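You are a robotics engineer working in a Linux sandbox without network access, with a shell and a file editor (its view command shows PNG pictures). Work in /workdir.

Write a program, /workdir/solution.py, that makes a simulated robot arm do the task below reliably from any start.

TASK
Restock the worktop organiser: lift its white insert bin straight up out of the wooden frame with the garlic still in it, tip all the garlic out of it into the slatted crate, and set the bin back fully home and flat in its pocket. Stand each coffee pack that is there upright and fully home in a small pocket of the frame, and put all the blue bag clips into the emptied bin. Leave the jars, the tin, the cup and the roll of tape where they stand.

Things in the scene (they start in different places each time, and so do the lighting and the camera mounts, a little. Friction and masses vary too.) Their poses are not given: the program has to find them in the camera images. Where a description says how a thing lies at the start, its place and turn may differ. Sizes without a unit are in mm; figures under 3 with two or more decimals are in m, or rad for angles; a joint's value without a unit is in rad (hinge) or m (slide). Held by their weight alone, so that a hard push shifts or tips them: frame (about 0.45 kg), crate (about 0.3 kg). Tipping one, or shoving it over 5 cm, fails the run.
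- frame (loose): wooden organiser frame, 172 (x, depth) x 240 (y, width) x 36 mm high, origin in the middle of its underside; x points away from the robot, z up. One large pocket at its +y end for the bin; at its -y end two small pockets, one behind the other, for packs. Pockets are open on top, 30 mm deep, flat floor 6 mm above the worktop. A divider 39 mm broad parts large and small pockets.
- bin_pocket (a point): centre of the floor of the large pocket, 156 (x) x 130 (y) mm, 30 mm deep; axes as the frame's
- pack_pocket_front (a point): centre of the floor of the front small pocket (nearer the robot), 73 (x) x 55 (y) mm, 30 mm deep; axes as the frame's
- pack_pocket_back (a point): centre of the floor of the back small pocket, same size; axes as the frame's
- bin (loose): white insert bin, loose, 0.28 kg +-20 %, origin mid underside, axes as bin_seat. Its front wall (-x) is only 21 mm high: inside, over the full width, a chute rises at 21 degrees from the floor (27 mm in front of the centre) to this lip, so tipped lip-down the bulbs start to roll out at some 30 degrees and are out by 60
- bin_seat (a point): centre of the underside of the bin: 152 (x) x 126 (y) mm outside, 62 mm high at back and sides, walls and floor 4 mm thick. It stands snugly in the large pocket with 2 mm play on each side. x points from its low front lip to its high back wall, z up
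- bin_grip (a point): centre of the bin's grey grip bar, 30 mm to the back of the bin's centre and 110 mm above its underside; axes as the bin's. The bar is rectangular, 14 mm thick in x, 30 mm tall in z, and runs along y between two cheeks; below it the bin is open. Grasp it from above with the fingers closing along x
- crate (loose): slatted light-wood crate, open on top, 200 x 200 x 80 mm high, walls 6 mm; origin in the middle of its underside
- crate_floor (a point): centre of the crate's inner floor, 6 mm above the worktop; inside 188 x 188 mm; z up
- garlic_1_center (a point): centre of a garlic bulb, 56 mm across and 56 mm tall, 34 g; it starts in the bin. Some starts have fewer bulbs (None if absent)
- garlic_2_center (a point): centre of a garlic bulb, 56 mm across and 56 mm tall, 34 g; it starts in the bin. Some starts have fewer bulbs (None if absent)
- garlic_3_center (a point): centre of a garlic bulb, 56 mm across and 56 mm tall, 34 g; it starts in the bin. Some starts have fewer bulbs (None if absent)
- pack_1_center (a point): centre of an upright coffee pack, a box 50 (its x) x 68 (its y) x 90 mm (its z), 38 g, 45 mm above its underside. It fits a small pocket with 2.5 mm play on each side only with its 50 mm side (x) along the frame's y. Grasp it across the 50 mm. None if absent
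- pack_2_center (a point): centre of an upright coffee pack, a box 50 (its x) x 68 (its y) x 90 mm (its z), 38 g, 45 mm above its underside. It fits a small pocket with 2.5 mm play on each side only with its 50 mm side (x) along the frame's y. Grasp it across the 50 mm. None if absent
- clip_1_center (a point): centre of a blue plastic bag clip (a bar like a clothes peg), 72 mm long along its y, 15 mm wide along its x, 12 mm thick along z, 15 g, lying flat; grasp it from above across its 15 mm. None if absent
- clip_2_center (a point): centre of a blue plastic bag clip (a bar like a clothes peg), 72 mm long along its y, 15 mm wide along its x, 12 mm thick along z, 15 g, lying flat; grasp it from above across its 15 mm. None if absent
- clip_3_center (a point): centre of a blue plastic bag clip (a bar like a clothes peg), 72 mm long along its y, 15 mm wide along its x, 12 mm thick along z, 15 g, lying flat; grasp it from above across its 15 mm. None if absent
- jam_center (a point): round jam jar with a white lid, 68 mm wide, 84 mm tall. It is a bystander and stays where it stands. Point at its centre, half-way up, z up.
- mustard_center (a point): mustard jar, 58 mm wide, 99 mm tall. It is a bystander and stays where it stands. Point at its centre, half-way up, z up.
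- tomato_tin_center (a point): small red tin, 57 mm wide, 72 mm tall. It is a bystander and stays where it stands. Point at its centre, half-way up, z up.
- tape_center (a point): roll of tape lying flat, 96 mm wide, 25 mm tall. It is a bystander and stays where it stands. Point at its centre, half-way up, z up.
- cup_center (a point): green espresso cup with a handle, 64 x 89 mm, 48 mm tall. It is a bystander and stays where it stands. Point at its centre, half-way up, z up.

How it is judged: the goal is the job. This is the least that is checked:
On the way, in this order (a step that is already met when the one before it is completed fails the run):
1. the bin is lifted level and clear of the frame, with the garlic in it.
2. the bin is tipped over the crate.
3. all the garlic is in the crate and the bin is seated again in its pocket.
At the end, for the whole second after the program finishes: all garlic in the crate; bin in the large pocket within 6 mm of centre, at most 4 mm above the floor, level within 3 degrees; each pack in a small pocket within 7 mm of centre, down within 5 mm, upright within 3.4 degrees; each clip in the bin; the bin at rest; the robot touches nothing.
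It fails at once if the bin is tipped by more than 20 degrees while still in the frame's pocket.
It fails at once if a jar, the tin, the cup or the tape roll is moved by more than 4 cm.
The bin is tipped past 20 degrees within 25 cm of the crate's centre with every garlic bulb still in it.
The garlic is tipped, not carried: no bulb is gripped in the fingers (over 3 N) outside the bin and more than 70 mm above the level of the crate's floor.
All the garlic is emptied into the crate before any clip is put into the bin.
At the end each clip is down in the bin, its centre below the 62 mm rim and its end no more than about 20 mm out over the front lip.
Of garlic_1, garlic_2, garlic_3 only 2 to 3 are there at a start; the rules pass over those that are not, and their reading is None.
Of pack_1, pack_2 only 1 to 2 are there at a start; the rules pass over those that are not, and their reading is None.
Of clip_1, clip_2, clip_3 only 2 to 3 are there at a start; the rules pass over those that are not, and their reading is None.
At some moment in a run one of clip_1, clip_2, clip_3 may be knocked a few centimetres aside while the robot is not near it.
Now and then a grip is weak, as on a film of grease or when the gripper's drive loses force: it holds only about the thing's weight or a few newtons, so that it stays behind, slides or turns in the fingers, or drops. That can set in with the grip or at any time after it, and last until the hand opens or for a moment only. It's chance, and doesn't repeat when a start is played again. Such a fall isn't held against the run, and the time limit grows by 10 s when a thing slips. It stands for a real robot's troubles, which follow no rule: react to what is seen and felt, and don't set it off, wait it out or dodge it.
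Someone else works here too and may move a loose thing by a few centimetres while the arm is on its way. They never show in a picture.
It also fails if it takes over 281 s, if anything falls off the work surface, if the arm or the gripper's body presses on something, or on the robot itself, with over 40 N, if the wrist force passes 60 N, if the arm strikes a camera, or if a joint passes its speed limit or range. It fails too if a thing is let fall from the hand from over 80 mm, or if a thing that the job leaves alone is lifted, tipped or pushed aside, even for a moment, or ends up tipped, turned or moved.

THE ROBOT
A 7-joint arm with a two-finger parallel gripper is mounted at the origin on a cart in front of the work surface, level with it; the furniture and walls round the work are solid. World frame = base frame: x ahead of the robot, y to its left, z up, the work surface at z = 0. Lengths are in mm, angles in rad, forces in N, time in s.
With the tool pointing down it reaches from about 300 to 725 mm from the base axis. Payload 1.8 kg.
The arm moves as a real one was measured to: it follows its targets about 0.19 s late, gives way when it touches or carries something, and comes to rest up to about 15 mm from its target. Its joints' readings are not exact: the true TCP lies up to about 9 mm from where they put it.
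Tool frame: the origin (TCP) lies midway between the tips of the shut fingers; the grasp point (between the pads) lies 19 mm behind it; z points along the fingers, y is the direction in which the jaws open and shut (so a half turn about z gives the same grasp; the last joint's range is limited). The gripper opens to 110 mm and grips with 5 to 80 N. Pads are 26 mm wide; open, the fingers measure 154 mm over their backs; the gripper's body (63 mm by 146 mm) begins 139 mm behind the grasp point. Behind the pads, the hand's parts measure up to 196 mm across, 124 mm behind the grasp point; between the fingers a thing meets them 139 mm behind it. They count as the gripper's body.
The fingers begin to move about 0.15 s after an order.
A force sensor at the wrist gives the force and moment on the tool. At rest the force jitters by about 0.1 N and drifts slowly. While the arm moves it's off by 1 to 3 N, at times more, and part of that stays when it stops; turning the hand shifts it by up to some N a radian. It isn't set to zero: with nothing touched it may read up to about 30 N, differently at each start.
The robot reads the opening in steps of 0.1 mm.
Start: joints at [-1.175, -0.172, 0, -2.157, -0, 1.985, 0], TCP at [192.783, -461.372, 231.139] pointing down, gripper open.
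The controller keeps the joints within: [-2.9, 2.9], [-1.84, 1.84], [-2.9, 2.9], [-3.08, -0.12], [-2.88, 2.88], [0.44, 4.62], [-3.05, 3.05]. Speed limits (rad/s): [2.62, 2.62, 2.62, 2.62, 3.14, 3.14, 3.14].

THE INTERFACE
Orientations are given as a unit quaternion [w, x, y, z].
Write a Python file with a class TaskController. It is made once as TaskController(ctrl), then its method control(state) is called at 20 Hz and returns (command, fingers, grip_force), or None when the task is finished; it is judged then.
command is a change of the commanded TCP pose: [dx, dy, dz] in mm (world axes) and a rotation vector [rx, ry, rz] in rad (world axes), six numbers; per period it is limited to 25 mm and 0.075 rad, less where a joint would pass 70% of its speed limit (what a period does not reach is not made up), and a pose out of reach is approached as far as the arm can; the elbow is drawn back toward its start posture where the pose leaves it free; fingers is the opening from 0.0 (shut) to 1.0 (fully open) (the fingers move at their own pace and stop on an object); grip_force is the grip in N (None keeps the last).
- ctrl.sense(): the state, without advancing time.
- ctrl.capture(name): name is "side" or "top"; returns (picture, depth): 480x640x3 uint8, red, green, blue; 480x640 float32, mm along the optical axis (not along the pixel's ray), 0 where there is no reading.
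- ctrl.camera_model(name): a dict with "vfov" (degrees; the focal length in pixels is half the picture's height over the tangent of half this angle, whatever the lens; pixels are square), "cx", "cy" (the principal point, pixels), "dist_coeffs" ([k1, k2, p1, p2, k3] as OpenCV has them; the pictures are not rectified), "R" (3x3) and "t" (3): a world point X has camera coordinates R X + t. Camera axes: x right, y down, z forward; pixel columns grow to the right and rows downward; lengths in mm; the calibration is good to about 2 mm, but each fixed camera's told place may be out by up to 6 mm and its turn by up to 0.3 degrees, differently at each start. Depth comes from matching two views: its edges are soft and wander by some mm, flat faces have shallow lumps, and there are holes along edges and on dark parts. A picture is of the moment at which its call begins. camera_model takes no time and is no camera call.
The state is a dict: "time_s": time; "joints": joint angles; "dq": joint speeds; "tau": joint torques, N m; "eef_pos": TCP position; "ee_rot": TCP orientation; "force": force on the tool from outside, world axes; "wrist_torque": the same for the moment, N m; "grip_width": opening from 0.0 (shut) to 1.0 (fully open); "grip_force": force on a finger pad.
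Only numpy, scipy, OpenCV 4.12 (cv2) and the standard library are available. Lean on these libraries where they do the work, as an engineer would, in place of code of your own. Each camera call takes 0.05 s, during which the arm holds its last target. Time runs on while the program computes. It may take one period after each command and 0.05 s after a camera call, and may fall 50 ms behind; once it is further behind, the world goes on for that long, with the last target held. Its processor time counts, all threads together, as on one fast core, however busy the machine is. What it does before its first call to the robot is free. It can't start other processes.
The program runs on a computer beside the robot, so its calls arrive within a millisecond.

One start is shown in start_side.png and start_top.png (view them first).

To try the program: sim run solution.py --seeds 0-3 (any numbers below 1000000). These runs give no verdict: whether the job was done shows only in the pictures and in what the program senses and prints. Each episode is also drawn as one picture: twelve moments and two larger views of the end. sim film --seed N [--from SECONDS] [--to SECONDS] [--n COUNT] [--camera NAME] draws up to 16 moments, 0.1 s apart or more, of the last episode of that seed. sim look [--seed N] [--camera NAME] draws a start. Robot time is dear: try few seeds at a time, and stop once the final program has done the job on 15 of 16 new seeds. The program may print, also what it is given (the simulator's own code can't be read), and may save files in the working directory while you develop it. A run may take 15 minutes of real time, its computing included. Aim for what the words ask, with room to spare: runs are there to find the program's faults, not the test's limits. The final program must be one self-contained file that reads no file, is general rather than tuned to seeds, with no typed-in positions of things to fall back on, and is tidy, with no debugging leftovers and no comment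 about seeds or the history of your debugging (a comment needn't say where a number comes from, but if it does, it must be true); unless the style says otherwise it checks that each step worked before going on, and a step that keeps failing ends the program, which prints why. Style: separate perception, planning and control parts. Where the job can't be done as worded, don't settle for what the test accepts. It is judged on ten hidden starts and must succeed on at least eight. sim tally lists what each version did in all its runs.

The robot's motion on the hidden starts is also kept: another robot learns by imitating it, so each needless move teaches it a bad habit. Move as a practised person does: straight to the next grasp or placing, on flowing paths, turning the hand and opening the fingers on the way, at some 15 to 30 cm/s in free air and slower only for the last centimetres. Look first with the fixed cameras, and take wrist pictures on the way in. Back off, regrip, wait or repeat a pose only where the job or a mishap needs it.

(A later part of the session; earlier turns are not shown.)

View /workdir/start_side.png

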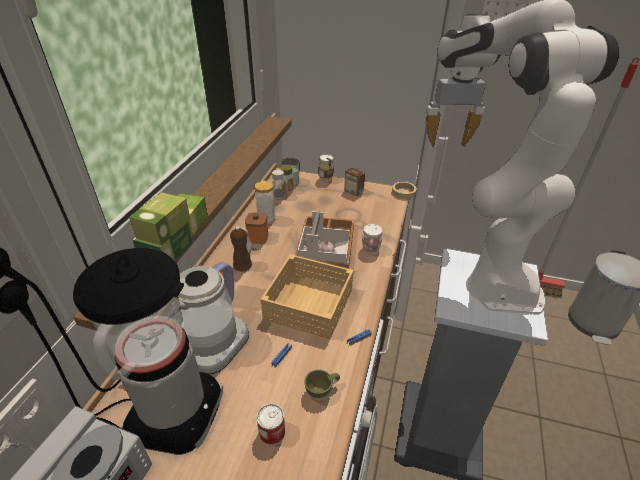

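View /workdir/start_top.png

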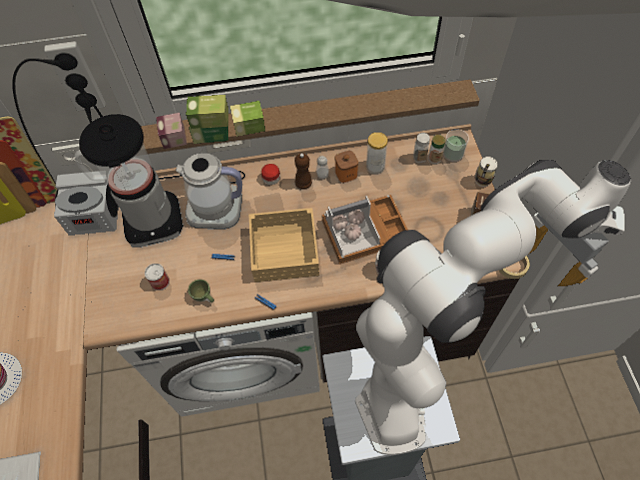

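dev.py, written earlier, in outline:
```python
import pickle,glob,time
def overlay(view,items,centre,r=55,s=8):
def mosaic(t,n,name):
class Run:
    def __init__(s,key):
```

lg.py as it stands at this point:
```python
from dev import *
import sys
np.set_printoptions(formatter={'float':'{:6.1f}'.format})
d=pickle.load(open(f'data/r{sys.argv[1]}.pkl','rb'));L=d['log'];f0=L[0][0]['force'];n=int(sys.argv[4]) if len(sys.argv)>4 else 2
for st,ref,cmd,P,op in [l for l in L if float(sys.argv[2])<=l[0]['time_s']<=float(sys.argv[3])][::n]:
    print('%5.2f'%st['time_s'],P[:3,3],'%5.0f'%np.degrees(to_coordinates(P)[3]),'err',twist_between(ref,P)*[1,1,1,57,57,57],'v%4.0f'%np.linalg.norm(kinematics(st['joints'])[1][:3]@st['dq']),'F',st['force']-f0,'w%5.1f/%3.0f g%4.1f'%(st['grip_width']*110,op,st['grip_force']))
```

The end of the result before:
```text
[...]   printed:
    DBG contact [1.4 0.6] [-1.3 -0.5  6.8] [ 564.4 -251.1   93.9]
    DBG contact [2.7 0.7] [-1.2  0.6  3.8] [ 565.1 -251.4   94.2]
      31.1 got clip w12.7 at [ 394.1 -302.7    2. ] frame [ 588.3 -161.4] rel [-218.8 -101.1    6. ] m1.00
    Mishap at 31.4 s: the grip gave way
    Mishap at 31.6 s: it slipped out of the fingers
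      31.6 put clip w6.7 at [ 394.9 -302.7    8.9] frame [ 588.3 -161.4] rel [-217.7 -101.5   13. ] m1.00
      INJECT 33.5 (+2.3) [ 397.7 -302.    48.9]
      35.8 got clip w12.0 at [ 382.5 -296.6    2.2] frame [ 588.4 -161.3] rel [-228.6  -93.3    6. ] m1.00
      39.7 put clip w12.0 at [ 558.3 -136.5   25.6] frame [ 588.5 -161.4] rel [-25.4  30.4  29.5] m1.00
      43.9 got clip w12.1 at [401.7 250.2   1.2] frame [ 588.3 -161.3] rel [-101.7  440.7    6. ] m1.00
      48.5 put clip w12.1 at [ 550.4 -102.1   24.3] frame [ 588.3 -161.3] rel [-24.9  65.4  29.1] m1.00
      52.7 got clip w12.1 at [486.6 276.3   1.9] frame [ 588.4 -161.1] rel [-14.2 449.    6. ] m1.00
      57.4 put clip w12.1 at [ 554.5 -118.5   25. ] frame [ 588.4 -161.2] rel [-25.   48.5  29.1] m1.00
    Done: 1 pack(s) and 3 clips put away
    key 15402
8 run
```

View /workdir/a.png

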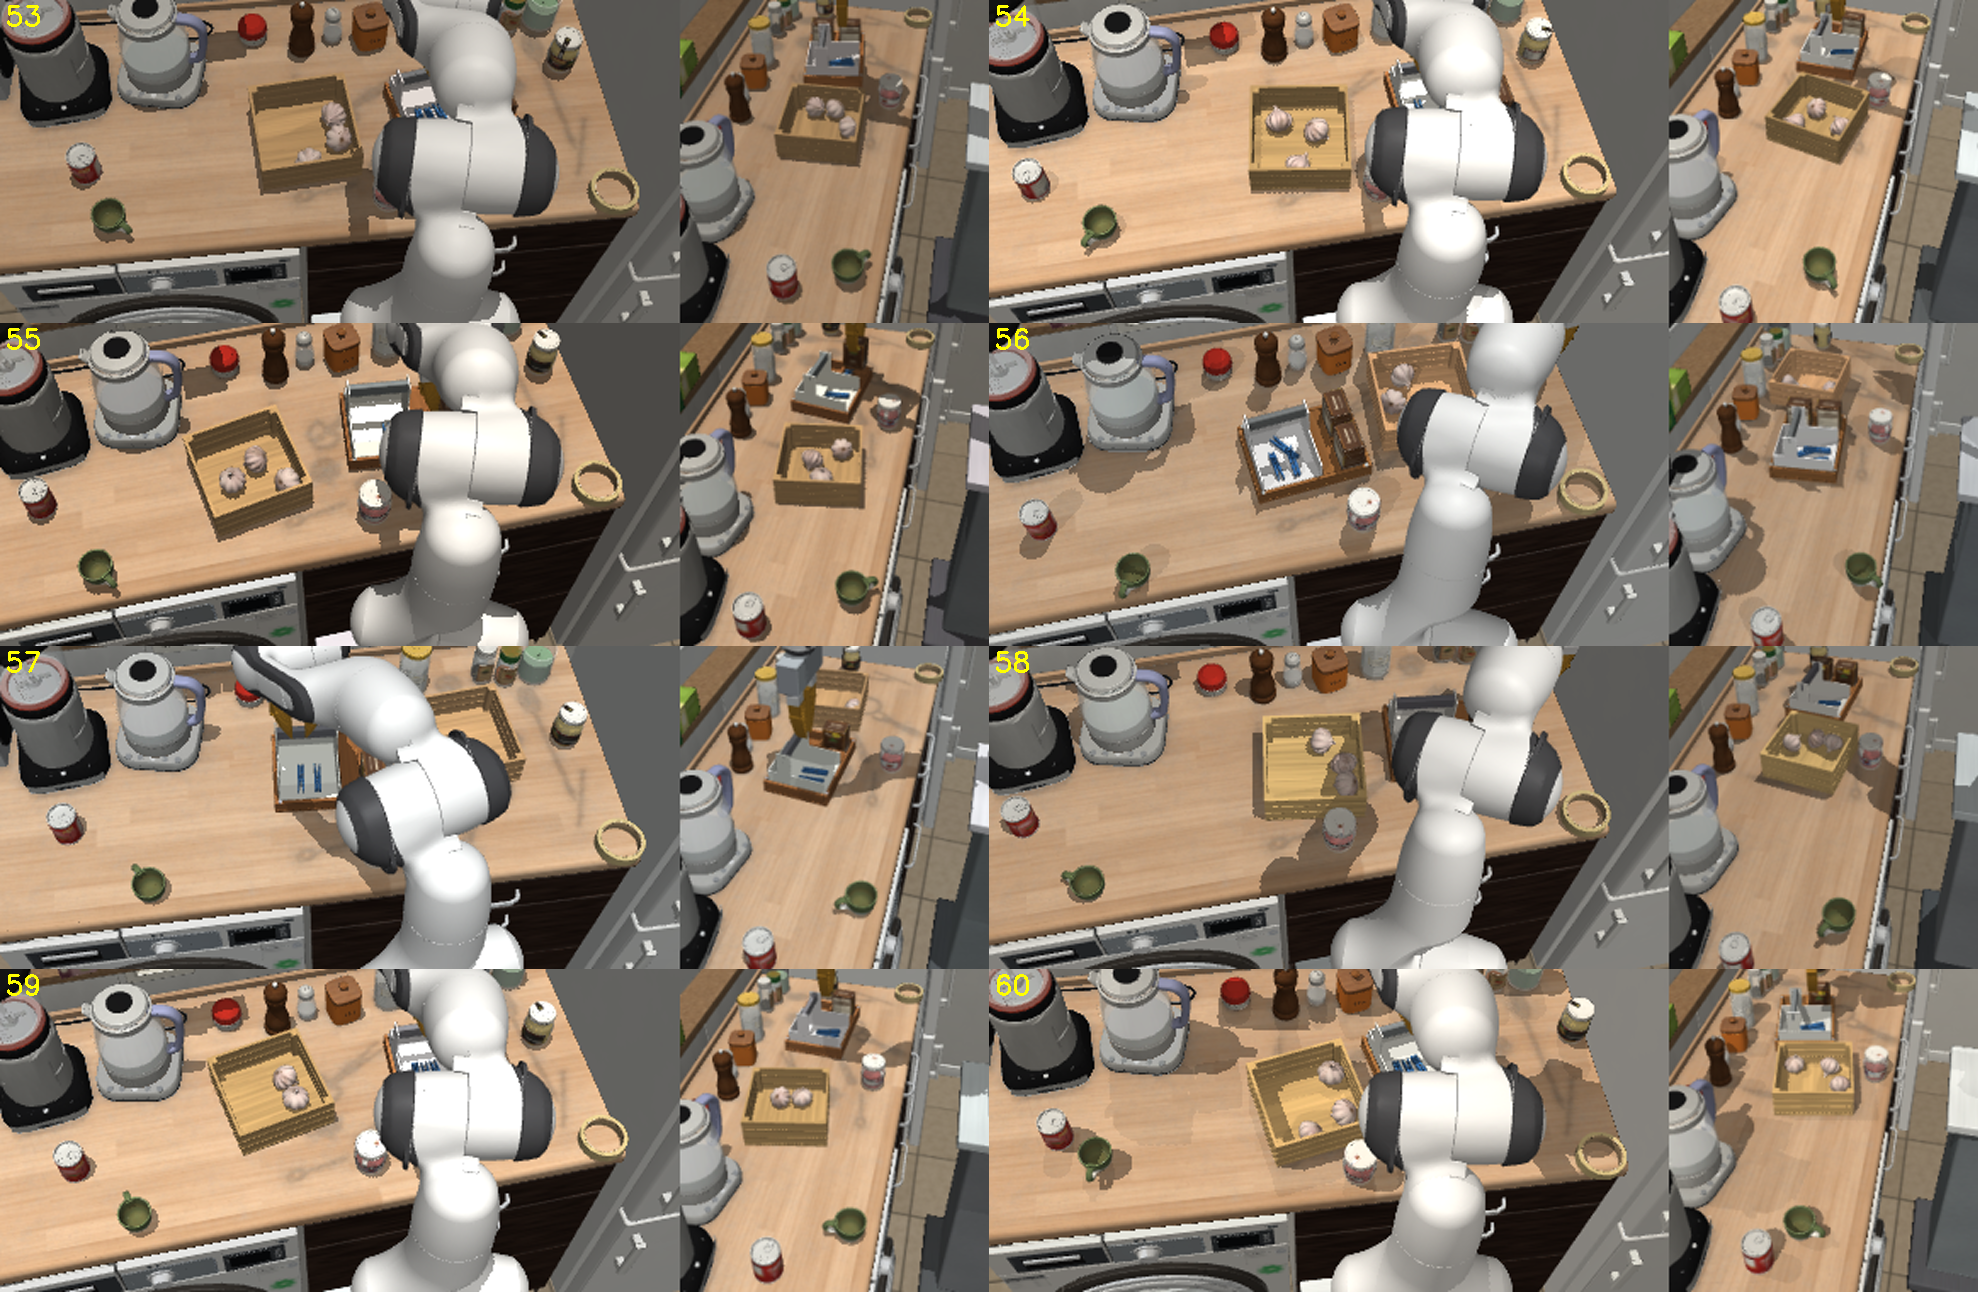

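```bash
cd /workdir && cat > rim.py <<'E'
from dev import *
import re
np.set_printoptions(formatter={'float':'{:5.1f}'.format});S=np.array([1,1,1,57.3,57.3,57.3])
for key in re.findall(r'key (\d+)',open('last.txt').read()):
    r=Run(key);L=r.log;print(key,r.looks[0][2][0][1][:2,3])
    for i in range(1,len(L)):
        w=L[i][0]['grip_width']*110;t=L[i][0]['time_s'];k=max(0,np.searchsorted(r.times,t)-1)
        held=[x for x in r.looks[k][2] if x[2] is not None]
        if not held: continue
        nm,_,ih,_=held[0];z0=37.5+45*(nm=='PACK');a,b=L[i-1][3]@ih,L[i][3]@ih;F=r.looks[k][2][0][1]
        if a[2,3]>z0>=b[2,3] and L[i][0]['grip_force']>10:
            home=min([F@h for h in (PACK_SEATS if nm=='PACK' else [BIN_POCKET])],key=lambda h:np.linalg.norm((h-b)[:2,3]))
            foot=apply(b,(0,0,-45*(nm=='PACK')));f=max(l[0]['force'][2] for l in L[i:i+8])-L[i-3][0]['force'][2]
            sc=r.scene(k);x=[t for t in sc.things() if t.in_hand is not None][0];o=[]
            for si in sc.sights(sc.frame):
                g=refine_pose([si],FRAME,F,ON_WORKTOP/2);o+=[(twist_between(F,g.pose))[:2],g.matched]
            print('  %4s %.1f'%(nm,t),'foot',(foot-home[:3,3])[:2],'yaw %4.1f'%(57.3*wrap(yaw_of(b)-yaw_of(home),np.pi)),'ih_y %.1f'%(F[:3,1]@L[i][3][:3,1]*apply(ih,(0,0,-45))[1]) if nm=='PACK' else '','CATCH' if f>2.5 else '     ','F-Flast',(F-r.looks[-1][2][0][1])[:2,3],*o)
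E
python rim.py; python - <<'E'
from dev import *
r=Run('17009');print([(round(t),len([x for x in l[2] if x[0]=='PACK'])) for t,l in zip(r.times,r.looks)][:24])
P=next(x[1] for l in r.looks for x in l[2] if x[0]=='PACK');print(P[:3,3])
sc=r.scene(0);T=[overlay(v,[],P[:3,3],50,5) for v in sc.views]
print(best_fit(sc.sights(),PACK,[P],Scene.NEARBY)[1:3])
p,h=merged_cloud(sc.views,74,102);k=np.linalg.norm(p[:,:2]-P[:2,3],axis=1)<45;print(k.sum(),np.percentile(h[k],[10,50,90],axis=0))
for t in 24,26.4:
    sc=r.scene(np.searchsorted(r.times,t)-1);T+=[overlay(v,[(CLIP,c.pose) for c in sc.clips],(sc.frame.pose@PACK_SEATS[0])[:3,3],50,5) for v in sc.views];print([(c.pose[:3,3],c.match) for c in sc.clips])
mosaic(T,2,'a.png')
E
```

View /workdir/a.png

```text
14848 [559.3 -174.9]
   BIN 14.5 foot [ -0.3  -1.1] yaw -0.2  CATCH F-Flast [ -0.4  -1.0] [  0.1   0.3] 56 [  0.2  -0.8] 4
  PACK 24.0 foot [  0.3   0.7] yaw  0.0 ih_y 0.0       F-Flast [  0.3  -0.3] [  0.1   0.6] 122 [ -1.3  -1.1] 37
  PACK 35.4 foot [  1.0   2.8] yaw -0.1 ih_y 0.0 CATCH F-Flast [ -0.3  -0.3] [  0.5  -0.0] 111 [ -1.2   0.8] 18
16114 [560.8 -224.5]
   BIN 13.1 foot [ -0.7  -1.1] yaw -0.2        F-Flast [ -0.1  -0.2] [ -0.0   0.9] 100 [  0.2  -0.3] 10
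  PACK 22.4 foot [ -0.4  -0.5] yaw -0.1 ih_y -0.0       F-Flast [  0.1  -0.1] [  0.1   0.5] 138 [  0.7   0.1] 77
17009 [555.8 -110.5]
   BIN 14.3 foot [ -0.5  -1.7] yaw -0.2        F-Flast [  0.1  -0.0] [ -0.0  -0.3] 95 [ -0.7   1.0] 71
  PACK 52.8 foot [ 16.3 -111.9] yaw  0.8 ih_y 0.1       F-Flast [ -0.1   0.1] [ -0.0  -0.2] 150 [ -0.3   0.4] 89
  PACK 61.8 foot [ 15.8 -110.7] yaw  0.7 ih_y -0.0       F-Flast [ -0.0   0.0] [  0.0  -0.3] 148 [ -0.3   0.5] 84
  PACK 70.7 foot [ 15.8 -110.7] yaw  0.7 ih_y -0.0       F-Flast [ -0.0  -0.0] [  0.1  -0.3] 148 [ -0.3   0.5] 87
  PACK 79.5 foot [ 15.7 -110.7] yaw  0.7 ih_y -0.0       F-Flast [  0.0  -0.0] [  0.0  -0.3] 146 [ -0.5   0.4] 90
16950 [548.6  81.9]
   BIN 14.6 foot [  0.2   1.0] yaw  0.2  CATCH F-Flast [  0.3  -0.1] [ -0.1  -0.3] 130 [ -0.0   0.7] 131
  PACK 24.2 foot [  0.4  -0.0] yaw  0.0 ih_y 0.0       F-Flast [  0.1  -0.2] [  0.2  -0.4] 167 [ -0.3   0.2] 128
  PACK 32.8 foot [ -0.0   0.0] yaw -0.1 ih_y 0.0       F-Flast [  0.2  -0.1] [  0.0  -0.3] 149 [ -1.0   0.7] 122
16590 [577.3  73.8]
   BIN 14.2 foot [ -0.0   0.9] yaw  0.1        F-Flast [ -0.1   0.2] [ -0.2   0.2] 193 [ -0.2  -0.6] 72
  PACK 22.9 foot [  0.4   0.1] yaw -0.0 ih_y -0.0       F-Flast [  0.0   0.0] [  0.1   0.2] 197 [ -0.3  -0.2] 94
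15201 [560.1 -232.2]
   BIN 13.2 foot [ -0.7  -1.6] yaw -0.1        F-Flast [  0.3  -0.5] [ -0.3   1.1] 106 [  1.1  -2.4] 15
  PACK 20.1 foot [  0.1   0.0] yaw  0.1 ih_y -0.0       F-Flast [  0.0  -0.2] [ -0.1   0.2] 113 [ -1.1   0.0] 53
  PACK 27.7 foot [ -0.2   0.3] yaw -0.1 ih_y -0.0       F-Flast [  0.0   0.0] [  0.1  -0.3] 111 [  0.1   0.0] 83
16640 [574.4 -212.1]
   BIN 13.8 foot [ -0.7  -1.0] yaw -0.1        F-Flast [ -0.1   0.2] [  0.1   0.0] 159 [  0.1   0.0] 11
  PACK 25.1 foot [  1.1   1.9] yaw  0.1 ih_y 0.1 CATCH F-Flast [ -0.1   0.2] [  0.1   0.3] 167 [  0.2   0.1] 27
15402 [587.9 -162.3]
   BIN 13.5 foot [ -0.5  -1.2] yaw -0.1        F-Flast [ -0.5  -0.1] [ -0.4   1.9] 55 [ -0.6  -0.4] 23
  PACK 24.7 foot [  0.8   1.6] yaw  0.1 ih_y 0.0 CATCH F-Flast [ -0.2  -0.1] [ -0.1   1.1] 114 [ -1.6  -1.1] 28
[(0, 1), (2, 1), (3, 1), (7, 1), (8, 1), (10, 1), (12, 1), (13, 1), (17, 1), (18, 1), (21, 1), (22, 1), (24, 1), (26, 1), (26, 1), (28, 1), (30, 1), (31, 1), (36, 1), (37, 1), (41, 1), (42, 1), (47, 1), (48, 1)]
[454.88 355.26  45.  ]
(0, 0)
701 [[ 11.  81.  82.]
 [ 12. 116.  97.]
 [ 15. 143. 125.]]
[(array([414.58, 416.17,   6.  ]), 1), (array([ 520.68, -181.93,   42.76]), np.float64(0.6213853429302336))]
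[(array([414.57, 416.18,   6.  ]), 1), (array([ 520.68, -181.93,   42.76]), np.float64(0.6213853429302336))]
```

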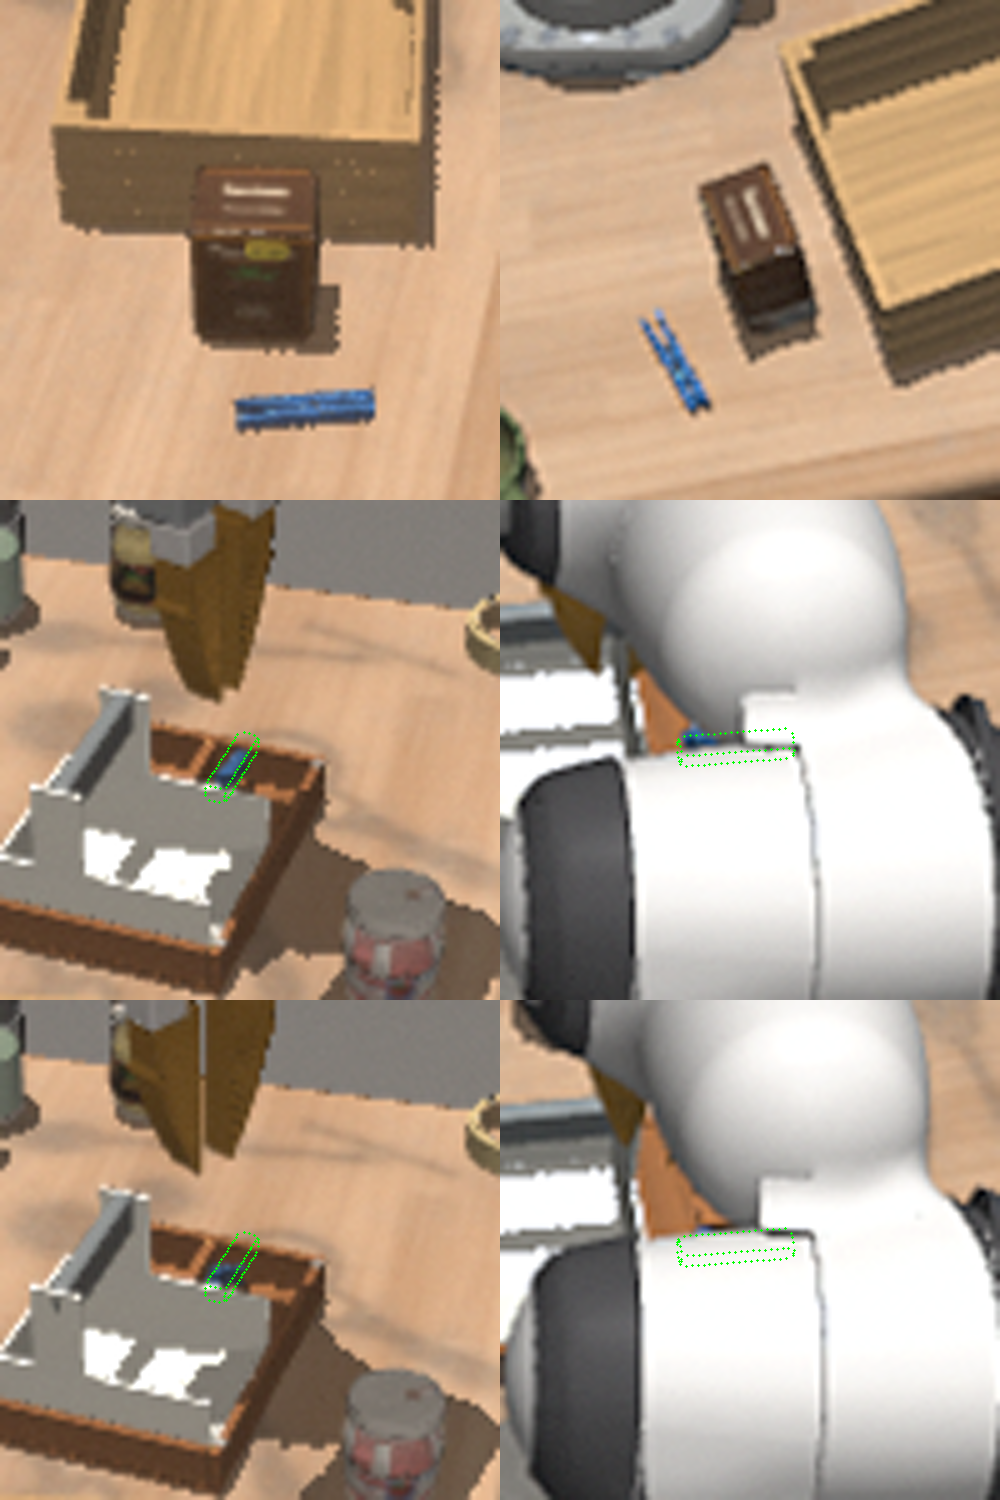

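```bash
cd /workdir && python lg.py 14848 33.3 35.5 2 | cut -c1-100; echo; python lg.py 16640 23.2 25.2 2| cut -c1-100; echo; python lg.py 15201 11.5 13.4 2| cut -c1-100; cat tune2.py
```

```text
33.31 [ 608.5 -221.4  204.6]    14 err [  -5.4    7.2    2.3   -0.1   -0.2    1.0] v 143 F [   0.1  
33.41 [ 610.3 -232.3  197.1]    12 err [  -5.0    5.2    2.4   -0.1   -0.1    0.7] v 123 F [   0.4  
33.51 [ 611.9 -240.2  189.4]    11 err [  -4.3    3.0    2.0   -0.2    0.1    0.5] v 103 F [  -1.0  
33.61 [ 613.2 -245.3  181.3]    11 err [  -3.6    1.6    1.3   -0.2    0.1    0.3] v  88 F [  -0.5  
33.71 [ 614.4 -248.3  173.4]    10 err [  -2.7    0.6    1.2   -0.3    0.2    0.2] v  83 F [  -0.3  
33.81 [ 615.8 -249.7  165.8]    10 err [  -1.4   -0.1    1.4   -0.2    0.2    0.2] v  79 F [  -0.3  
33.91 [ 616.9 -249.7  158.0]    10 err [  -0.2   -0.2    1.7   -0.1    0.1    0.2] v  78 F [  -0.7  
34.01 [ 617.6 -249.3  150.1]    10 err [   0.5    0.3    1.8   -0.0    0.1    0.2] v  82 F [  -0.3  
34.11 [ 618.1 -248.6  142.2]    10 err [   0.9    1.0    1.9    0.1    0.0    0.2] v  79 F [   0.1  
34.21 [ 618.3 -248.0  134.2]    10 err [   1.1    1.6    5.7    0.2    0.0    0.3] v  80 F [  -0.3  
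34.46 [ 617.9 -247.4  117.4]    10 err [   0.7    2.2   -1.5    0.3    0.0    0.2] v  46 F [  -0.1  
34.56 [ 617.5 -247.4  114.1]    10 err [   0.4    2.2   -0.6    0.3    0.1    0.2] v  22 F [  -0.4  
34.66 [ 617.5 -247.6  112.4]    10 err [   0.3    2.0    0.0    0.3    0.1    0.1] v  12 F [  -0.1  
34.76 [ 617.2 -248.0  111.3]    10 err [   0.1    1.6    0.1    0.2    0.1   -0.1] v  15 F [  -0.3  
34.86 [ 616.6 -249.2  110.2]    10 err [  -0.6    0.5    0.1   -0.0    0.2   -0.1] v  19 F [  -0.2  
34.96 [ 616.3 -249.8  108.7]    10 err [  -0.9   -0.1    0.1   -0.2    0.2   -0.1] v  18 F [  -0.4  
35.06 [ 616.7 -249.3  106.7]    10 err [  -0.5    0.5    0.2   -0.1    0.2   -0.0] v  23 F [  -0.2  
35.16 [ 617.2 -248.5  104.5]    10 err [   0.0    1.3    0.3    0.1    0.0   -0.0] v  25 F [  -0.3  
35.26 [ 617.7 -247.8  101.9]    10 err [   0.5    2.0    0.4    0.3   -0.1   -0.0] v  28 F [  -0.3  
35.36 [ 618.0 -247.5   98.9]    10 err [   0.8    2.3    0.6    0.4   -0.2   -0.0] v  32 F [  -0.3  
35.46 [ 618.0 -247.6   95.4]    10 err [   0.8    2.2    0.9    0.5   -0.2   -0.1] v  36 F [  -0.1  

23.20 [ 515.9 -246.9  155.5]    -9 err [  -6.0   11.2    4.9    0.2   -0.7   -1.8] v 201 F [  -1.7  
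23.30 [ 519.1 -263.9  148.5]    -7 err [  -6.2    9.5    5.4    0.1   -0.6   -1.6] v 171 F [  -1.1  
23.40 [ 522.1 -276.5  139.8]    -5 err [  -6.3   10.8    9.8   -0.0   -0.4   -1.7] v 140 F [  -1.0  
23.60 [ 526.3 -289.3  122.0]    -4 err [  -3.4    3.3    2.6   -0.2    0.1   -0.5] v  81 F [  -1.2  
23.70 [ 527.8 -291.3  116.1]    -3 err [  -2.2    2.5    1.1   -0.1    0.2   -0.2] v  53 F [  -1.5  
23.80 [ 529.3 -291.9  112.1]    -3 err [  -0.7    2.2   -0.2   -0.1    0.3   -0.0] v  34 F [  -1.5  
23.90 [ 530.5 -291.6  109.8]    -3 err [   0.6    2.5   -1.0   -0.0    0.2    0.1] v  20 F [  -1.4  
24.00 [ 531.4 -291.3  108.4]    -3 err [   1.5    2.8   -1.3    0.1    0.2    0.2] v  13 F [  -1.7  
24.10 [ 532.0 -291.3  107.4]    -3 err [   2.3    2.8   -0.7    0.2    0.1    0.1] v  12 F [  -1.8  
24.20 [ 532.4 -291.5  106.0]    -3 err [   2.6    2.6   -0.1    0.3   -0.1    0.1] v  17 F [  -1.8  
24.30 [ 532.1 -291.6  104.1]    -3 err [   2.4    2.5    0.2    0.4   -0.2   -0.0] v  17 F [  -1.6  
24.40 [ 531.8 -291.6  102.3]    -3 err [   2.1    2.5    0.2    0.5   -0.2   -0.1] v  17 F [  -2.3  
24.50 [ 531.2 -291.9  100.8]    -3 err [   1.4    2.2    0.0    0.5   -0.2   -0.0] v  19 F [  -1.5  
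24.60 [ 530.0 -293.2   99.9]    -3 err [   0.3    0.9   -0.1    0.3   -0.0    0.2] v  23 F [  -1.5  
24.70 [ 529.0 -294.4   99.4]    -3 err [  -0.7   -0.3   -0.4    0.0    0.2    0.2] v   9 F [  -1.4  
24.80 [ 529.0 -294.5   99.1]    -3 err [  -0.8   -0.4   -0.7   -0.1    0.3    0.1] v   6 F [  -1.3  
24.90 [ 529.8 -293.5   98.6]    -3 err [   0.1    0.5   -0.7   -0.1    0.2    0.1] v  15 F [  -1.7  
25.00 [ 530.6 -292.6   97.7]    -3 err [   0.9    1.5   -0.3    0.0    0.1    0.1] v  15 F [  -1.7  
25.10 [ 530.9 -292.1   96.2]    -3 err [   1.2    2.0    0.5    0.1   -0.1    0.1] v  20 F [  -1.9  
25.20 [ 531.2 -292.4   93.9]    -3 err [   0.0    0.0    6.0   -0.0    0.0   -0.0] v  17 F [  -3.3  

11.54 [ 567.8 -119.2  209.7]   -70 err [ -12.3   14.3    8.6    0.3   -2.6    4.7] v 172 F [  -1.7  
11.64 [ 572.4 -131.2  201.4]   -75 err [ -11.0   13.8    9.6   -0.1   -2.7    4.2] v 137 F [   0.7  
11.74 [ 573.4 -140.5  191.6]   -80 err [ -13.0   15.3    8.9    0.1   -1.8    3.6] v 143 F [  -1.0  
11.84 [ 576.5 -151.4  182.7]   -85 err [ -12.8   14.2    8.5    0.2   -1.3    3.0] v 148 F [  -0.4  
11.94 [ 580.6 -161.9  174.0]   -88 err [ -11.0   12.1    7.8    0.2   -1.2    2.6] v 142 F [  -0.3  
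12.04 [ 584.5 -171.5  165.3]   -91 err [  -9.6   11.5    9.9    0.2   -1.7    3.0] v 130 F [  -1.2  
12.24 [ 590.9 -184.1  148.9]   -95 err [  -4.5    3.5    2.5    0.2   -0.5    1.0] v  85 F [  -0.8  
12.34 [ 593.7 -186.4  142.9]   -96 err [  -2.0    2.3    0.7    0.2   -0.3    0.6] v  60 F [  -1.5  
12.44 [ 595.6 -187.6  138.8]   -97 err [  -0.1    1.3   -0.7    0.2   -0.1    0.2] v  32 F [  -1.3  
12.54 [ 596.3 -188.1  136.7]   -97 err [   0.6    0.8   -1.3    0.1    0.0    0.0] v  15 F [  -1.1  
12.64 [ 596.2 -188.6  135.7]   -97 err [   0.5    0.3   -1.1    0.1    0.1   -0.1] v   7 F [  -1.7  
12.74 [ 595.8 -189.0  135.0]   -97 err [   0.2   -0.2   -0.1   -0.0    0.2   -0.1] v   9 F [  -1.2  
12.84 [ 595.6 -189.5  133.9]   -97 err [  -0.0   -0.6    1.0   -0.1    0.2   -0.1] v  16 F [  -1.3  
12.94 [ 595.4 -189.8  132.2]   -97 err [  -0.3   -1.0    1.5   -0.2    0.2   -0.1] v  21 F [  -1.7  
13.04 [ 595.3 -190.0  129.6]   -97 err [  -0.4   -1.2    1.7   -0.2    0.2   -0.1] v  28 F [  -1.2  
13.14 [ 595.3 -190.2  126.3]   -97 err [  -0.4   -1.3    1.6   -0.2    0.2   -0.1] v  37 F [  -1.3  
13.24 [ 595.2 -190.2  122.5]   -97 err [  -0.4   -1.3    1.6   -0.2    0.2   -0.1] v  42 F [  -1.7  
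13.34 [ 595.3 -189.8  118.3]   -97 err [  -0.3   -0.9    1.7   -0.1    0.1   -0.1] v  44 F [  -1.6  
from ident import *
import dev,sys
from multiprocessing import Pool
src=open('src/5_control.py').read()
for a,b in [("error / 0.004","error / G[0]"),("advance / 0.004 + 6 *","advance / G[1] + G[2] *"),("-0.93, 0.93","-G[3], G[3]"),("0.7 * bounded","G[4] * bounded"),("pace / 4","pace / G[5]"),("0.8 * (early","G[6] * (early"),("self.LAG","G[7]"),("0.3 * self.integral","G[8] * self.integral")]:
    assert a in src,a;src=src.replace(a,b)
exec(src)
X=np.load('dyn.npy')
def episode(g,seed,taper=1):
    global G;G=g;rng=np.random.default_rng(seed);x=X.copy();x[10:17]*=rng.uniform(.93,1.07,7);x[17:24]+=rng.normal(0,.03,7);x[5]*=rng.uniform(1,1.15)
    q=np.array([-.5,-.172,0,-2.157,0,1.985,0]);v=q*0;qc=q.copy();t=0
    st=lambda:dict(time_s=t,joints=q,dq=v,grip_width=1,grip_force=0,force=np.zeros(3),wrist_torque=np.zeros(3))
    a=Arm(st(),Calibration([]));E=[];S=[];B=make_pose(70*UP)
    def run():
        for i in range(3):
            P=make_pose((rng.uniform(450,650),rng.uniform(50,250)*(-1)**i,130),rng.uniform(-1,1),0,np.pi)
            c0,c1=a.path.goal,to_coordinates(P);m=(c0+c1)/2;m[2]=200;a.path.append(from_coordinates(m),240)
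            if taper: a.path.append(from_coordinates(c1+(m-c1)*min(1,35/np.linalg.norm((m-c1)[:3]))),240)
            a.path.append(P,100 if taper else 240);a.path.append(raised(P,-14),80);a.path.append(raised(P,-65),45)
            while a.path.remaining()>-.6:
                yield
                if a.path.remaining()<1 and 95<a.pose[2,3]<102: E.append(twist_between(a.pose@B,a.goal@B)*[1,1,0,30,30,70])
    for _ in run():
        S.append(a.command(t)[0]);prev=qc;qc=ik_step(qc,a.commanded,.035);K,D,M=mats(x,*dyn(q))
        for n in range(5): q,v=substep(x,K,D,M,q,v,prev,0)
        t+=.05;a.sense(st())
    return np.sqrt((np.array(E)**2).sum(1).mean())+.15*np.sqrt((np.diff(np.array(S)[:,:3],2,axis=0)**2).mean())
def cost(l): return np.mean([episode(np.exp(l),s) for s in range(5)])
if __name__=='__main__':
    g0=[.004,.004,6,.93,.7,4,.8,.19,.3];m=np.log(g0);sd=np.array([.5,.5,.5,.08,.6,.6,.4,.12,.6]);rng=np.random.default_rng(0)
    print([np.mean([episode(g0,s,tp) for s in range(10,20)]) for tp in(0,1)])
    with Pool(4) as p:
        for g in range(8):
            P=m+sd*rng.normal(size=(24,9));c=np.array(p.map(cost,P));el=P[np.argsort(c)[:6]];m=el.mean(0);sd=.6*sd+.4*el.std(0);print(c.min(),np.median(c),np.exp(m).round(4).tolist())
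    print([np.mean([episode(np.exp(m),s,tp) for s in range(10,20)]) for tp in(0,1)])
```

```bash
cd /workdir && cat ident.py | head -50; python - <<'E'
from dev import *
np.set_printoptions(formatter={'float':'{:6.1f}'.format})
for key,a,b in ('14848',33.9,35.5),('16640',23.9,25.2):
  d=pickle.load(open(f'data/r{key}.pkl','rb'));L=[l for l in d['log'] if a<l[0]['time_s']<b]
  for st,ref,cmd,P,op in L:
    N,J,_=kinematics(st['joints']);Ji=np.linalg.pinv(J)
    print('%.2f'%st['time_s'],'err',Ji@twist_between(ref,P)*1e3,'pull',Ji@twist_between(N,cmd)*1e3,'dq',st['dq']*1e3)
E
```

```text
import os;os.environ['OPENBLAS_NUM_THREADS']='1'
from dev import *
from scipy.optimize import least_squares
MASS=[4.97,.647,3.229,3.588,1.226,1.667,2.0];COM=np.array([(4,2,-48),(-3,-29,3),(27,39,-66),(-53,104,27),(-12,41,-38),(60,-14,-10),(4,0,125)])
def dyn(q):
    P,J,O=kinematics(q);Z=J[3:].T;M=np.zeros((7,7));pose=np.eye(4)
    for i,((a,d,sa),t) in enumerate(zip(LINKS,q)):
        ca,c,s=1-abs(sa),np.cos(t),np.sin(t)
        pose=pose@np.array([[c,-s,0,a],[s*ca,c*ca,-sa,-d*sa],[s*sa,c*sa,ca,d*ca],[0,0,0,1]])
        Jv=np.cross(Z,apply(pose,COM[i])-O)/1e3;Jv[i+1:]=0;Jw=Z.copy();Jw[i+1:]=0
        M+=MASS[i]*Jv@Jv.T+(.02 if i<5 else .005)*Jw@Jw.T
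    Jf=np.cross(Z,P[:3,3]-241.3*P[:3,2]-O)/1e3
    return M,Jf@Jf.T,Z@Z.T
def ik_step(q,target,k,w=1000.):
    W=np.repeat([1/w,1],3)
    for it in range(3):
        P,J,_=kinematics(q);Jp=np.linalg.pinv(J*W[:,None])
        q=q+Jp@(W*twist_between(P,target))-(k*q[2]*(np.eye(7)-Jp@(J*W[:,None]))[2] if it==0 else 0)
    return q
def load():
    out=[]
    L=pickle.load(open('data/exp1.pkl','rb'))['log'][:790]
    C=[]
    for st,p,q in L:
        P=np.eye(4);P[:3,3]=p;P[:3,:3]=Rotation.from_quat(q).as_matrix();C.append(P)
    out.append(([l[0] for l in L],C))
    L=pickle.load(open(sorted(glob.glob('data/exp2_*'))[1],'rb'))['log']
    out.append(([l[0] for l in L],[l[2] for l in L]))
    for k in 17683,16552:
        L=pickle.load(open(f'data/r{k}.pkl','rb'))['log'];a=[i for i,l in enumerate(L) if l[0]['time_s']>17][0]
    L=pickle.load(open(sorted(glob.glob('data/exp2_*'))[0],'rb'))['log']
    out.append(([l[0] for l in L],[l[2] for l in L]))
    return out
Kq=np.array([40,30,50,25,35,25,10.]);Dq=np.array([4,6,5,5,3,2,1.])
def mats(x,M,A,B):
    K=np.diag(Kq)+x[0]*A+x[1]*B;D=np.diag(Dq*x[2])+x[3]*A+x[4]*B;M=x[5]*M+np.diag([x[6]]*4+[x[7]]*3)
    return K,D,M
def substep(x,K,D,M,q,v,qd,fr,h=.01):
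    # batched; implicit damping, projected Jacobi/Gauss-Seidel friction
    H=M+h*D;b=np.einsum('...ij,...j->...i',M,v)+h*(np.einsum('...ij,...j->...i',K,qd-q)-x[17:24])
    v=v.copy()
    for it in range(3):
        for j in range(7):
            r=b[...,j]-(H[...,j,:]*v).sum(-1)+H[...,j,j]*v[...,j]
            v[...,j]=np.sign(r)*np.maximum(abs(r)-h*x[10+j],0)/H[...,j,j]
    return q+h*v,v
if __name__=='__main__':
  S=[]
  for sts,C in load():
    A=np.array([s['joints'] for s in sts]);T=np.array([s['time_s'] for s in sts]);V=np.array([s['dq'] for s in sts]);best=None
33.91 err [   1.2   -0.6   -0.3    3.5   -3.6   -5.1   -0.7] pull [  -8.3    8.4    7.0  -42.7   25.9   62.3  -15.7] dq [ -89.5   76.1  111.7  -77.8    1.8  163.2   -1.2]
33.96 err [   0.8    0.2    0.1    5.1   -2.6   -5.9   -1.2] pull [  -8.3    7.9    7.1  -43.9   25.2   63.0  -16.4] dq [ -86.3   72.3  110.2  -89.2    0.3  167.9   -2.5]
34.01 err [   0.5    0.8    0.4    6.1   -1.6   -6.4   -1.8] pull [  -8.2    7.7    7.0  -44.5   24.4   63.4  -16.6] dq [ -83.3   69.1  108.0  -97.1    1.1  169.2    1.4]
34.06 err [   0.3    1.1    0.8    6.7   -0.6   -6.7   -2.3] pull [  -8.0    7.6    6.7  -44.3   23.5   63.3  -16.2] dq [ -84.2   66.3  104.8 -101.2    1.7  169.7   -2.3]
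34.11 err [   0.1    1.1    1.2    6.9    0.3   -6.8   -2.8] pull [  -7.8    7.4    6.3  -43.3   22.5   62.1  -15.0] dq [ -80.1   63.6   99.5 -102.3    3.2  175.2    1.2]
34.16 err [  -0.1    1.0    1.6    6.9    1.2   -6.9   -3.2] pull [  -7.6    8.2    6.1  -43.5   21.7   63.2  -14.3] dq [ -73.7   64.9   92.6 -103.2    1.9  173.6    1.4]
34.21 err [  -0.1   -2.7    1.5   11.7    1.1  -15.3   -3.1] pull [  -6.8    9.1    5.2  -43.4   20.5   64.0  -10.1] dq [ -72.0   66.4   88.9 -102.1   -0.6  170.2    2.3]
34.31 err [  -0.5   -2.5    2.1    9.7    2.6  -13.3   -3.9] pull [  -3.1    5.3    1.3  -35.0   11.7   51.5    1.5] dq [ -62.5   67.2   76.1  -89.4    1.3  153.9    1.1]
34.46 err [  -1.3    3.5    2.9    2.3    4.8   -1.5   -5.1] pull [   0.2   -1.9   -2.0  -24.8    3.8   35.6   10.0] dq [ -29.7   46.9   30.8  -44.8   -1.3   77.1    0.7]
34.51 err [  -1.4    3.2    2.9    3.0    4.7   -3.3   -5.1] pull [   3.2   -2.6   -4.6  -23.5   -2.1   34.0   18.0] dq [ -18.7   33.7   18.7  -26.2   -0.3   52.5   -1.0]
34.56 err [  -1.5    2.6    2.7    3.6    4.6   -4.6   -5.1] pull [   5.4   -3.0   -6.6  -22.7   -7.8   32.8   21.6] dq [ -10.3   21.8    8.0  -23.7    0.0   46.9    1.6]
34.61 err [  -1.5    2.1    2.5    3.7    4.5   -5.1   -4.6] pull [   7.3   -2.9   -8.2  -22.2  -13.4   32.0   23.3] dq [  -7.4   15.5    4.8  -17.6   -1.2   36.5   29.7]
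34.66 err [  -1.3    1.6    2.2    3.5    4.6   -5.2   -2.7] pull [   8.8   -2.5   -9.6  -21.9  -18.9   32.0   23.3] dq [  -5.6   10.1    6.3  -16.4   -0.3   29.8   51.2]
34.71 err [  -1.0    1.2    1.9    3.1    4.7   -5.0   -0.8] pull [   9.3   -1.6   -9.8  -21.9  -20.9   32.5   22.1] dq [  -6.3    7.9    9.8  -14.0  -12.9   25.7   46.8]
34.76 err [  -0.4    0.8    1.2    2.6    3.4   -4.6    0.9] pull [   8.7   -0.9   -9.1  -22.0  -19.7   33.3   20.1] dq [ -10.0    7.6   16.0  -12.0  -60.6   23.0   55.6]
34.81 err [   0.7    0.6    0.2    1.9    0.7   -4.1    2.8] pull [   6.8   -0.3   -7.6  -22.1  -16.5   34.1   15.2] dq [ -13.6    9.8   22.6  -16.9  -80.0   24.5   57.1]
34.86 err [   1.8    0.3   -0.7    1.3   -2.1   -3.7    4.4] pull [   3.4    0.2   -4.7  -22.3   -9.5   35.0    7.3] dq [ -23.6   12.8   33.1  -16.4  -72.4   29.6   51.6]
34.91 err [   2.6    0.1   -1.4    0.8   -4.1   -3.3    5.5] pull [  -0.8    0.6   -1.2  -22.5   -0.4   35.9   -1.5] dq [ -32.6   13.8   42.8  -17.5  -55.7   33.8   31.5]
34.96 err [   2.9   -0.2   -1.6    0.4   -5.2   -2.9    5.4] pull [  -4.8    0.8    2.0  -22.7    8.0   36.8   -9.6] dq [ -42.6   16.4   54.9  -18.5  -30.6   39.6    1.1]
35.01 err [   2.7   -0.4   -1.2    0.2   -4.6   -2.6    4.4] pull [  -8.0    1.1    4.6  -23.0   14.5   37.6  -16.7] dq [ -59.8   18.2   73.8  -17.2    2.3   45.9    0.1]
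35.06 err [   2.2   -0.5   -0.6    0.1   -3.0   -2.3    3.3] pull [ -10.1    1.4    6.4  -23.5   18.6   38.5  -22.1] dq [ -79.8   19.4   92.2  -19.3    0.5   47.7   -0.4]
35.11 err [   1.5   -0.5    0.0    0.2   -1.2   -2.2    2.2] pull [ -10.4    1.9    6.7  -24.0   19.6   39.4  -22.3] dq [ -94.4   20.0  107.2  -18.9   -2.1   53.0   -1.4]
35.16 err [   0.6   -0.5    0.8    0.3    0.9   -2.1    0.9] pull [  -9.7    2.4    6.0  -24.7   17.5   40.4  -21.0] dq [-103.4   21.2  114.7  -20.8   -0.6   56.0   -1.5]
35.21 err [  -0.3   -0.5    1.5    0.5    3.1   -2.0   -0.4] pull [  -8.1    3.0    4.6  -25.4   13.1   41.4  -19.1] dq [-102.5   23.1  112.2  -21.5   -0.3   59.4    1.0]
35.26 err [  -1.1   -0.6    2.1    0.6    5.1   -1.9   -1.6] pull [  -6.0    3.7    2.8  -26.0    7.6   42.5  -16.1] dq [ -92.0   25.5   98.8  -26.6    1.0   63.0    2.2]
35.31 err [  -1.8   -0.8    2.6    0.6    6.7   -1.9   -2.5] pull [  -3.8    4.5    0.8  -26.6    2.2   43.4  -12.1] dq [ -74.4   29.7   79.8  -30.8   -1.1   70.0    0.4]
35.36 err [  -2.4   -1.0    2.9    0.6    7.9   -1.9   -3.2] pull [  -1.3    5.3   -1.1  -26.9   -3.0   44.3   -7.4] dq [ -55.8   31.8   60.0  -34.4    0.6   71.3   -1.2]
35.41 err [  -2.9   -1.2    3.1    0.6    8.7   -2.0   -3.7] pull [   1.1    6.1   -2.9  -27.1   -7.7   45.0   -2.5] dq [ -41.7   34.3   41.1  -37.5    0.3   74.8    1.3]
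35.46 err [  -3.1   -1.5    3.1    0.5    9.0   -2.1   -3.9] pull [   3.4    6.8   -4.4  -27.2  -11.7   45.4    2.3] dq [ -27.9   38.4   27.4  -37.2    0.5   78.8   -0.7]
23.95 err [   2.9    3.7    2.2    2.7   -0.7   -2.4    3.0] pull [ -11.7    3.6    5.0  -12.5   26.3   31.0  -31.5] dq [-132.7   15.1  142.9    0.5   -0.5   32.2   -4.2]
24.00 err [   2.3    4.4    2.6    3.7    1.0   -2.6    1.8] pull [ -10.7   -0.9    4.4  -21.5   24.1   35.7  -30.3] dq [-135.6   10.1  138.0    0.8   -0.3   30.6   -1.7]
24.05 err [   1.7    4.8    2.9    4.8    2.7   -3.1    0.7] pull [ -10.1   -1.1    3.8  -23.1   21.8   36.8  -29.0] dq [-133.6    8.4  134.8   -1.6    0.7   30.1   -1.5]
24.10 err [   1.0    5.0    3.1    6.0    4.3   -3.9   -0.2] pull [  -9.0   -1.3    2.8  -24.3   17.6   37.5  -27.0] dq [-133.9    9.6  130.6   -1.3   -1.5   32.6    0.6]
24.15 err [   0.4    4.9    3.2    6.8    5.7   -4.3   -1.1] pull [  -7.8   -1.6    1.9  -25.1   13.0   37.4  -24.9] dq [-130.6    9.0  127.1  -17.3    1.4   46.9   -0.7]
24.20 err [  -0.3    4.4    3.2    6.9    7.1   -4.4   -2.0] pull [  -6.3   -1.9    0.7  -25.1    7.8   36.7  -21.9] dq [-127.1    6.3  124.5  -26.9    0.8   52.6    0.5]
24.25 err [  -0.9    3.8    3.2    6.5    8.3   -4.4   -2.8] pull [  -4.5   -2.7   -0.6  -25.1    2.1   35.7  -17.5] dq [-117.7    6.3  114.3  -30.4   -0.7   48.6   -2.1]
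24.30 err [  -1.5    3.3    3.2    5.9    9.5   -4.3   -3.6] pull [  -2.2   -3.6   -2.1  -24.8   -4.3   34.5  -11.6] dq [-114.9    5.5  106.3  -29.3   -0.4   49.7    0.1]
24.35 err [  -2.1    2.8    3.2    5.3   10.7   -4.2   -4.3] pull [   0.4   -4.7   -3.9  -24.5  -11.3   33.2   -4.6] dq [-106.5    7.9   99.8  -29.0   -0.2   45.5    0.8]
24.40 err [  -2.6    2.4    3.2    4.7   11.8   -4.0   -5.1] pull [   3.2   -6.2   -5.6  -24.4  -18.7   31.9    2.9] dq [ -95.4    5.8   93.8  -27.7    1.2   38.4    0.6]
24.45 err [  -3.1    2.1    3.2    4.1   12.6   -3.8   -5.8] pull [   6.2   -7.8   -7.3  -24.5  -25.9   30.5   10.7] dq [ -90.8    3.0   85.7  -23.0  -22.1   35.1   -0.7]
24.50 err [  -3.2    1.7    2.9    3.4   11.7   -3.6   -6.6] pull [   8.8   -9.4   -8.5  -24.6  -30.7   29.4   18.5] dq [ -83.8    1.0   80.5  -23.0  -58.2   23.9    2.2]
24.55 err [  -3.0    1.5    2.4    2.8    9.3   -3.5   -7.5] pull [  10.0  -11.0   -8.6  -24.9  -29.9   28.7   25.1] dq [ -75.2    0.1   75.8  -16.2  -86.6   18.5    0.1]
24.60 err [  -2.6    1.4    1.7    2.4    5.9   -3.4   -8.0] pull [  10.2  -12.7   -8.1  -25.6  -27.2   28.3   27.2] dq [ -71.1    0.9   69.4   -9.6 -104.8   14.0   27.3]
24.65 err [  -1.7    1.5    0.8    2.2    2.0   -3.4   -6.4] pull [   9.6  -13.8   -7.2  -26.4  -23.6   28.6   26.1] dq [ -61.9    0.4   72.7   -3.0 -105.3    9.0   72.2]
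24.70 err [  -0.5    1.7    0.0    2.1   -1.4   -3.4   -3.4] pull [   7.9  -14.1   -5.7  -27.2  -17.5   29.5   22.3] dq [ -68.9   -1.9   80.4   -1.0  -86.5    5.9   82.9]
24.75 err [   0.5    2.1   -0.5    2.1   -3.7   -3.2   -0.6] pull [   5.2  -13.5   -3.7  -27.7   -8.5   31.0   16.8] dq [ -67.3    0.5   87.5    1.2  -70.5    8.4   73.4]
24.80 err [   1.4    2.4   -0.6    2.1   -5.1   -2.9    1.6] pull [   1.7  -11.9   -1.5  -27.8    1.2   32.7    8.6] dq [ -72.5   -0.8   91.3   -2.6  -45.0   11.8   53.1]
24.85 err [   1.9    2.6   -0.4    2.2   -5.0   -2.5    2.9] pull [  -2.1   -9.0    0.7  -27.2   10.4   34.7   -1.3] dq [ -80.0   -1.4  102.2   -6.9   -4.6   19.0   34.6]
24.90 err [   2.0    2.5    0.2    2.2   -3.6   -2.1    3.1] pull [  -5.6   -4.5    2.7  -25.7   18.5   36.9  -10.6] dq [ -94.6   -1.3  111.8  -10.1   -0.3   27.2   10.9]
24.95 err [   1.9    2.2    0.8    2.0   -2.0   -1.7    2.2] pull [  -7.3    1.3    2.9  -23.3   19.4   39.1  -15.7] dq [-108.6   -0.3  122.8  -15.8    3.0   35.6    0.7]
25.00 err [   1.6    1.5    1.3    1.7   -0.4   -1.4    1.1] pull [  -8.2    3.2    2.9  -24.0   19.1   41.1  -19.2] dq [-125.3   -0.0  134.6  -20.1    2.1   47.1    1.9]
25.05 err [   1.2    0.6    1.7    1.3    1.3   -1.3    0.0] pull [  -8.7    5.4    2.8  -24.4   18.3   43.0  -21.5] dq [-129.3    2.8  137.5  -30.0   -0.1   54.3    0.5]
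25.10 err [   0.7   -0.5    1.9    0.9    2.8   -1.4   -1.0] pull [  -8.8    7.4    2.8  -24.7   17.4   44.7  -22.7] dq [-128.0   12.3  127.6  -30.5   -0.9   61.5    0.9]
25.15 err [   0.2   -1.3    2.0    0.7    4.1   -1.7   -1.8] pull [  -8.5    9.0    2.7  -24.9   15.9   46.1  -22.8] dq [-121.9   27.7  118.5  -30.2   -0.0   70.0   -1.9]
```

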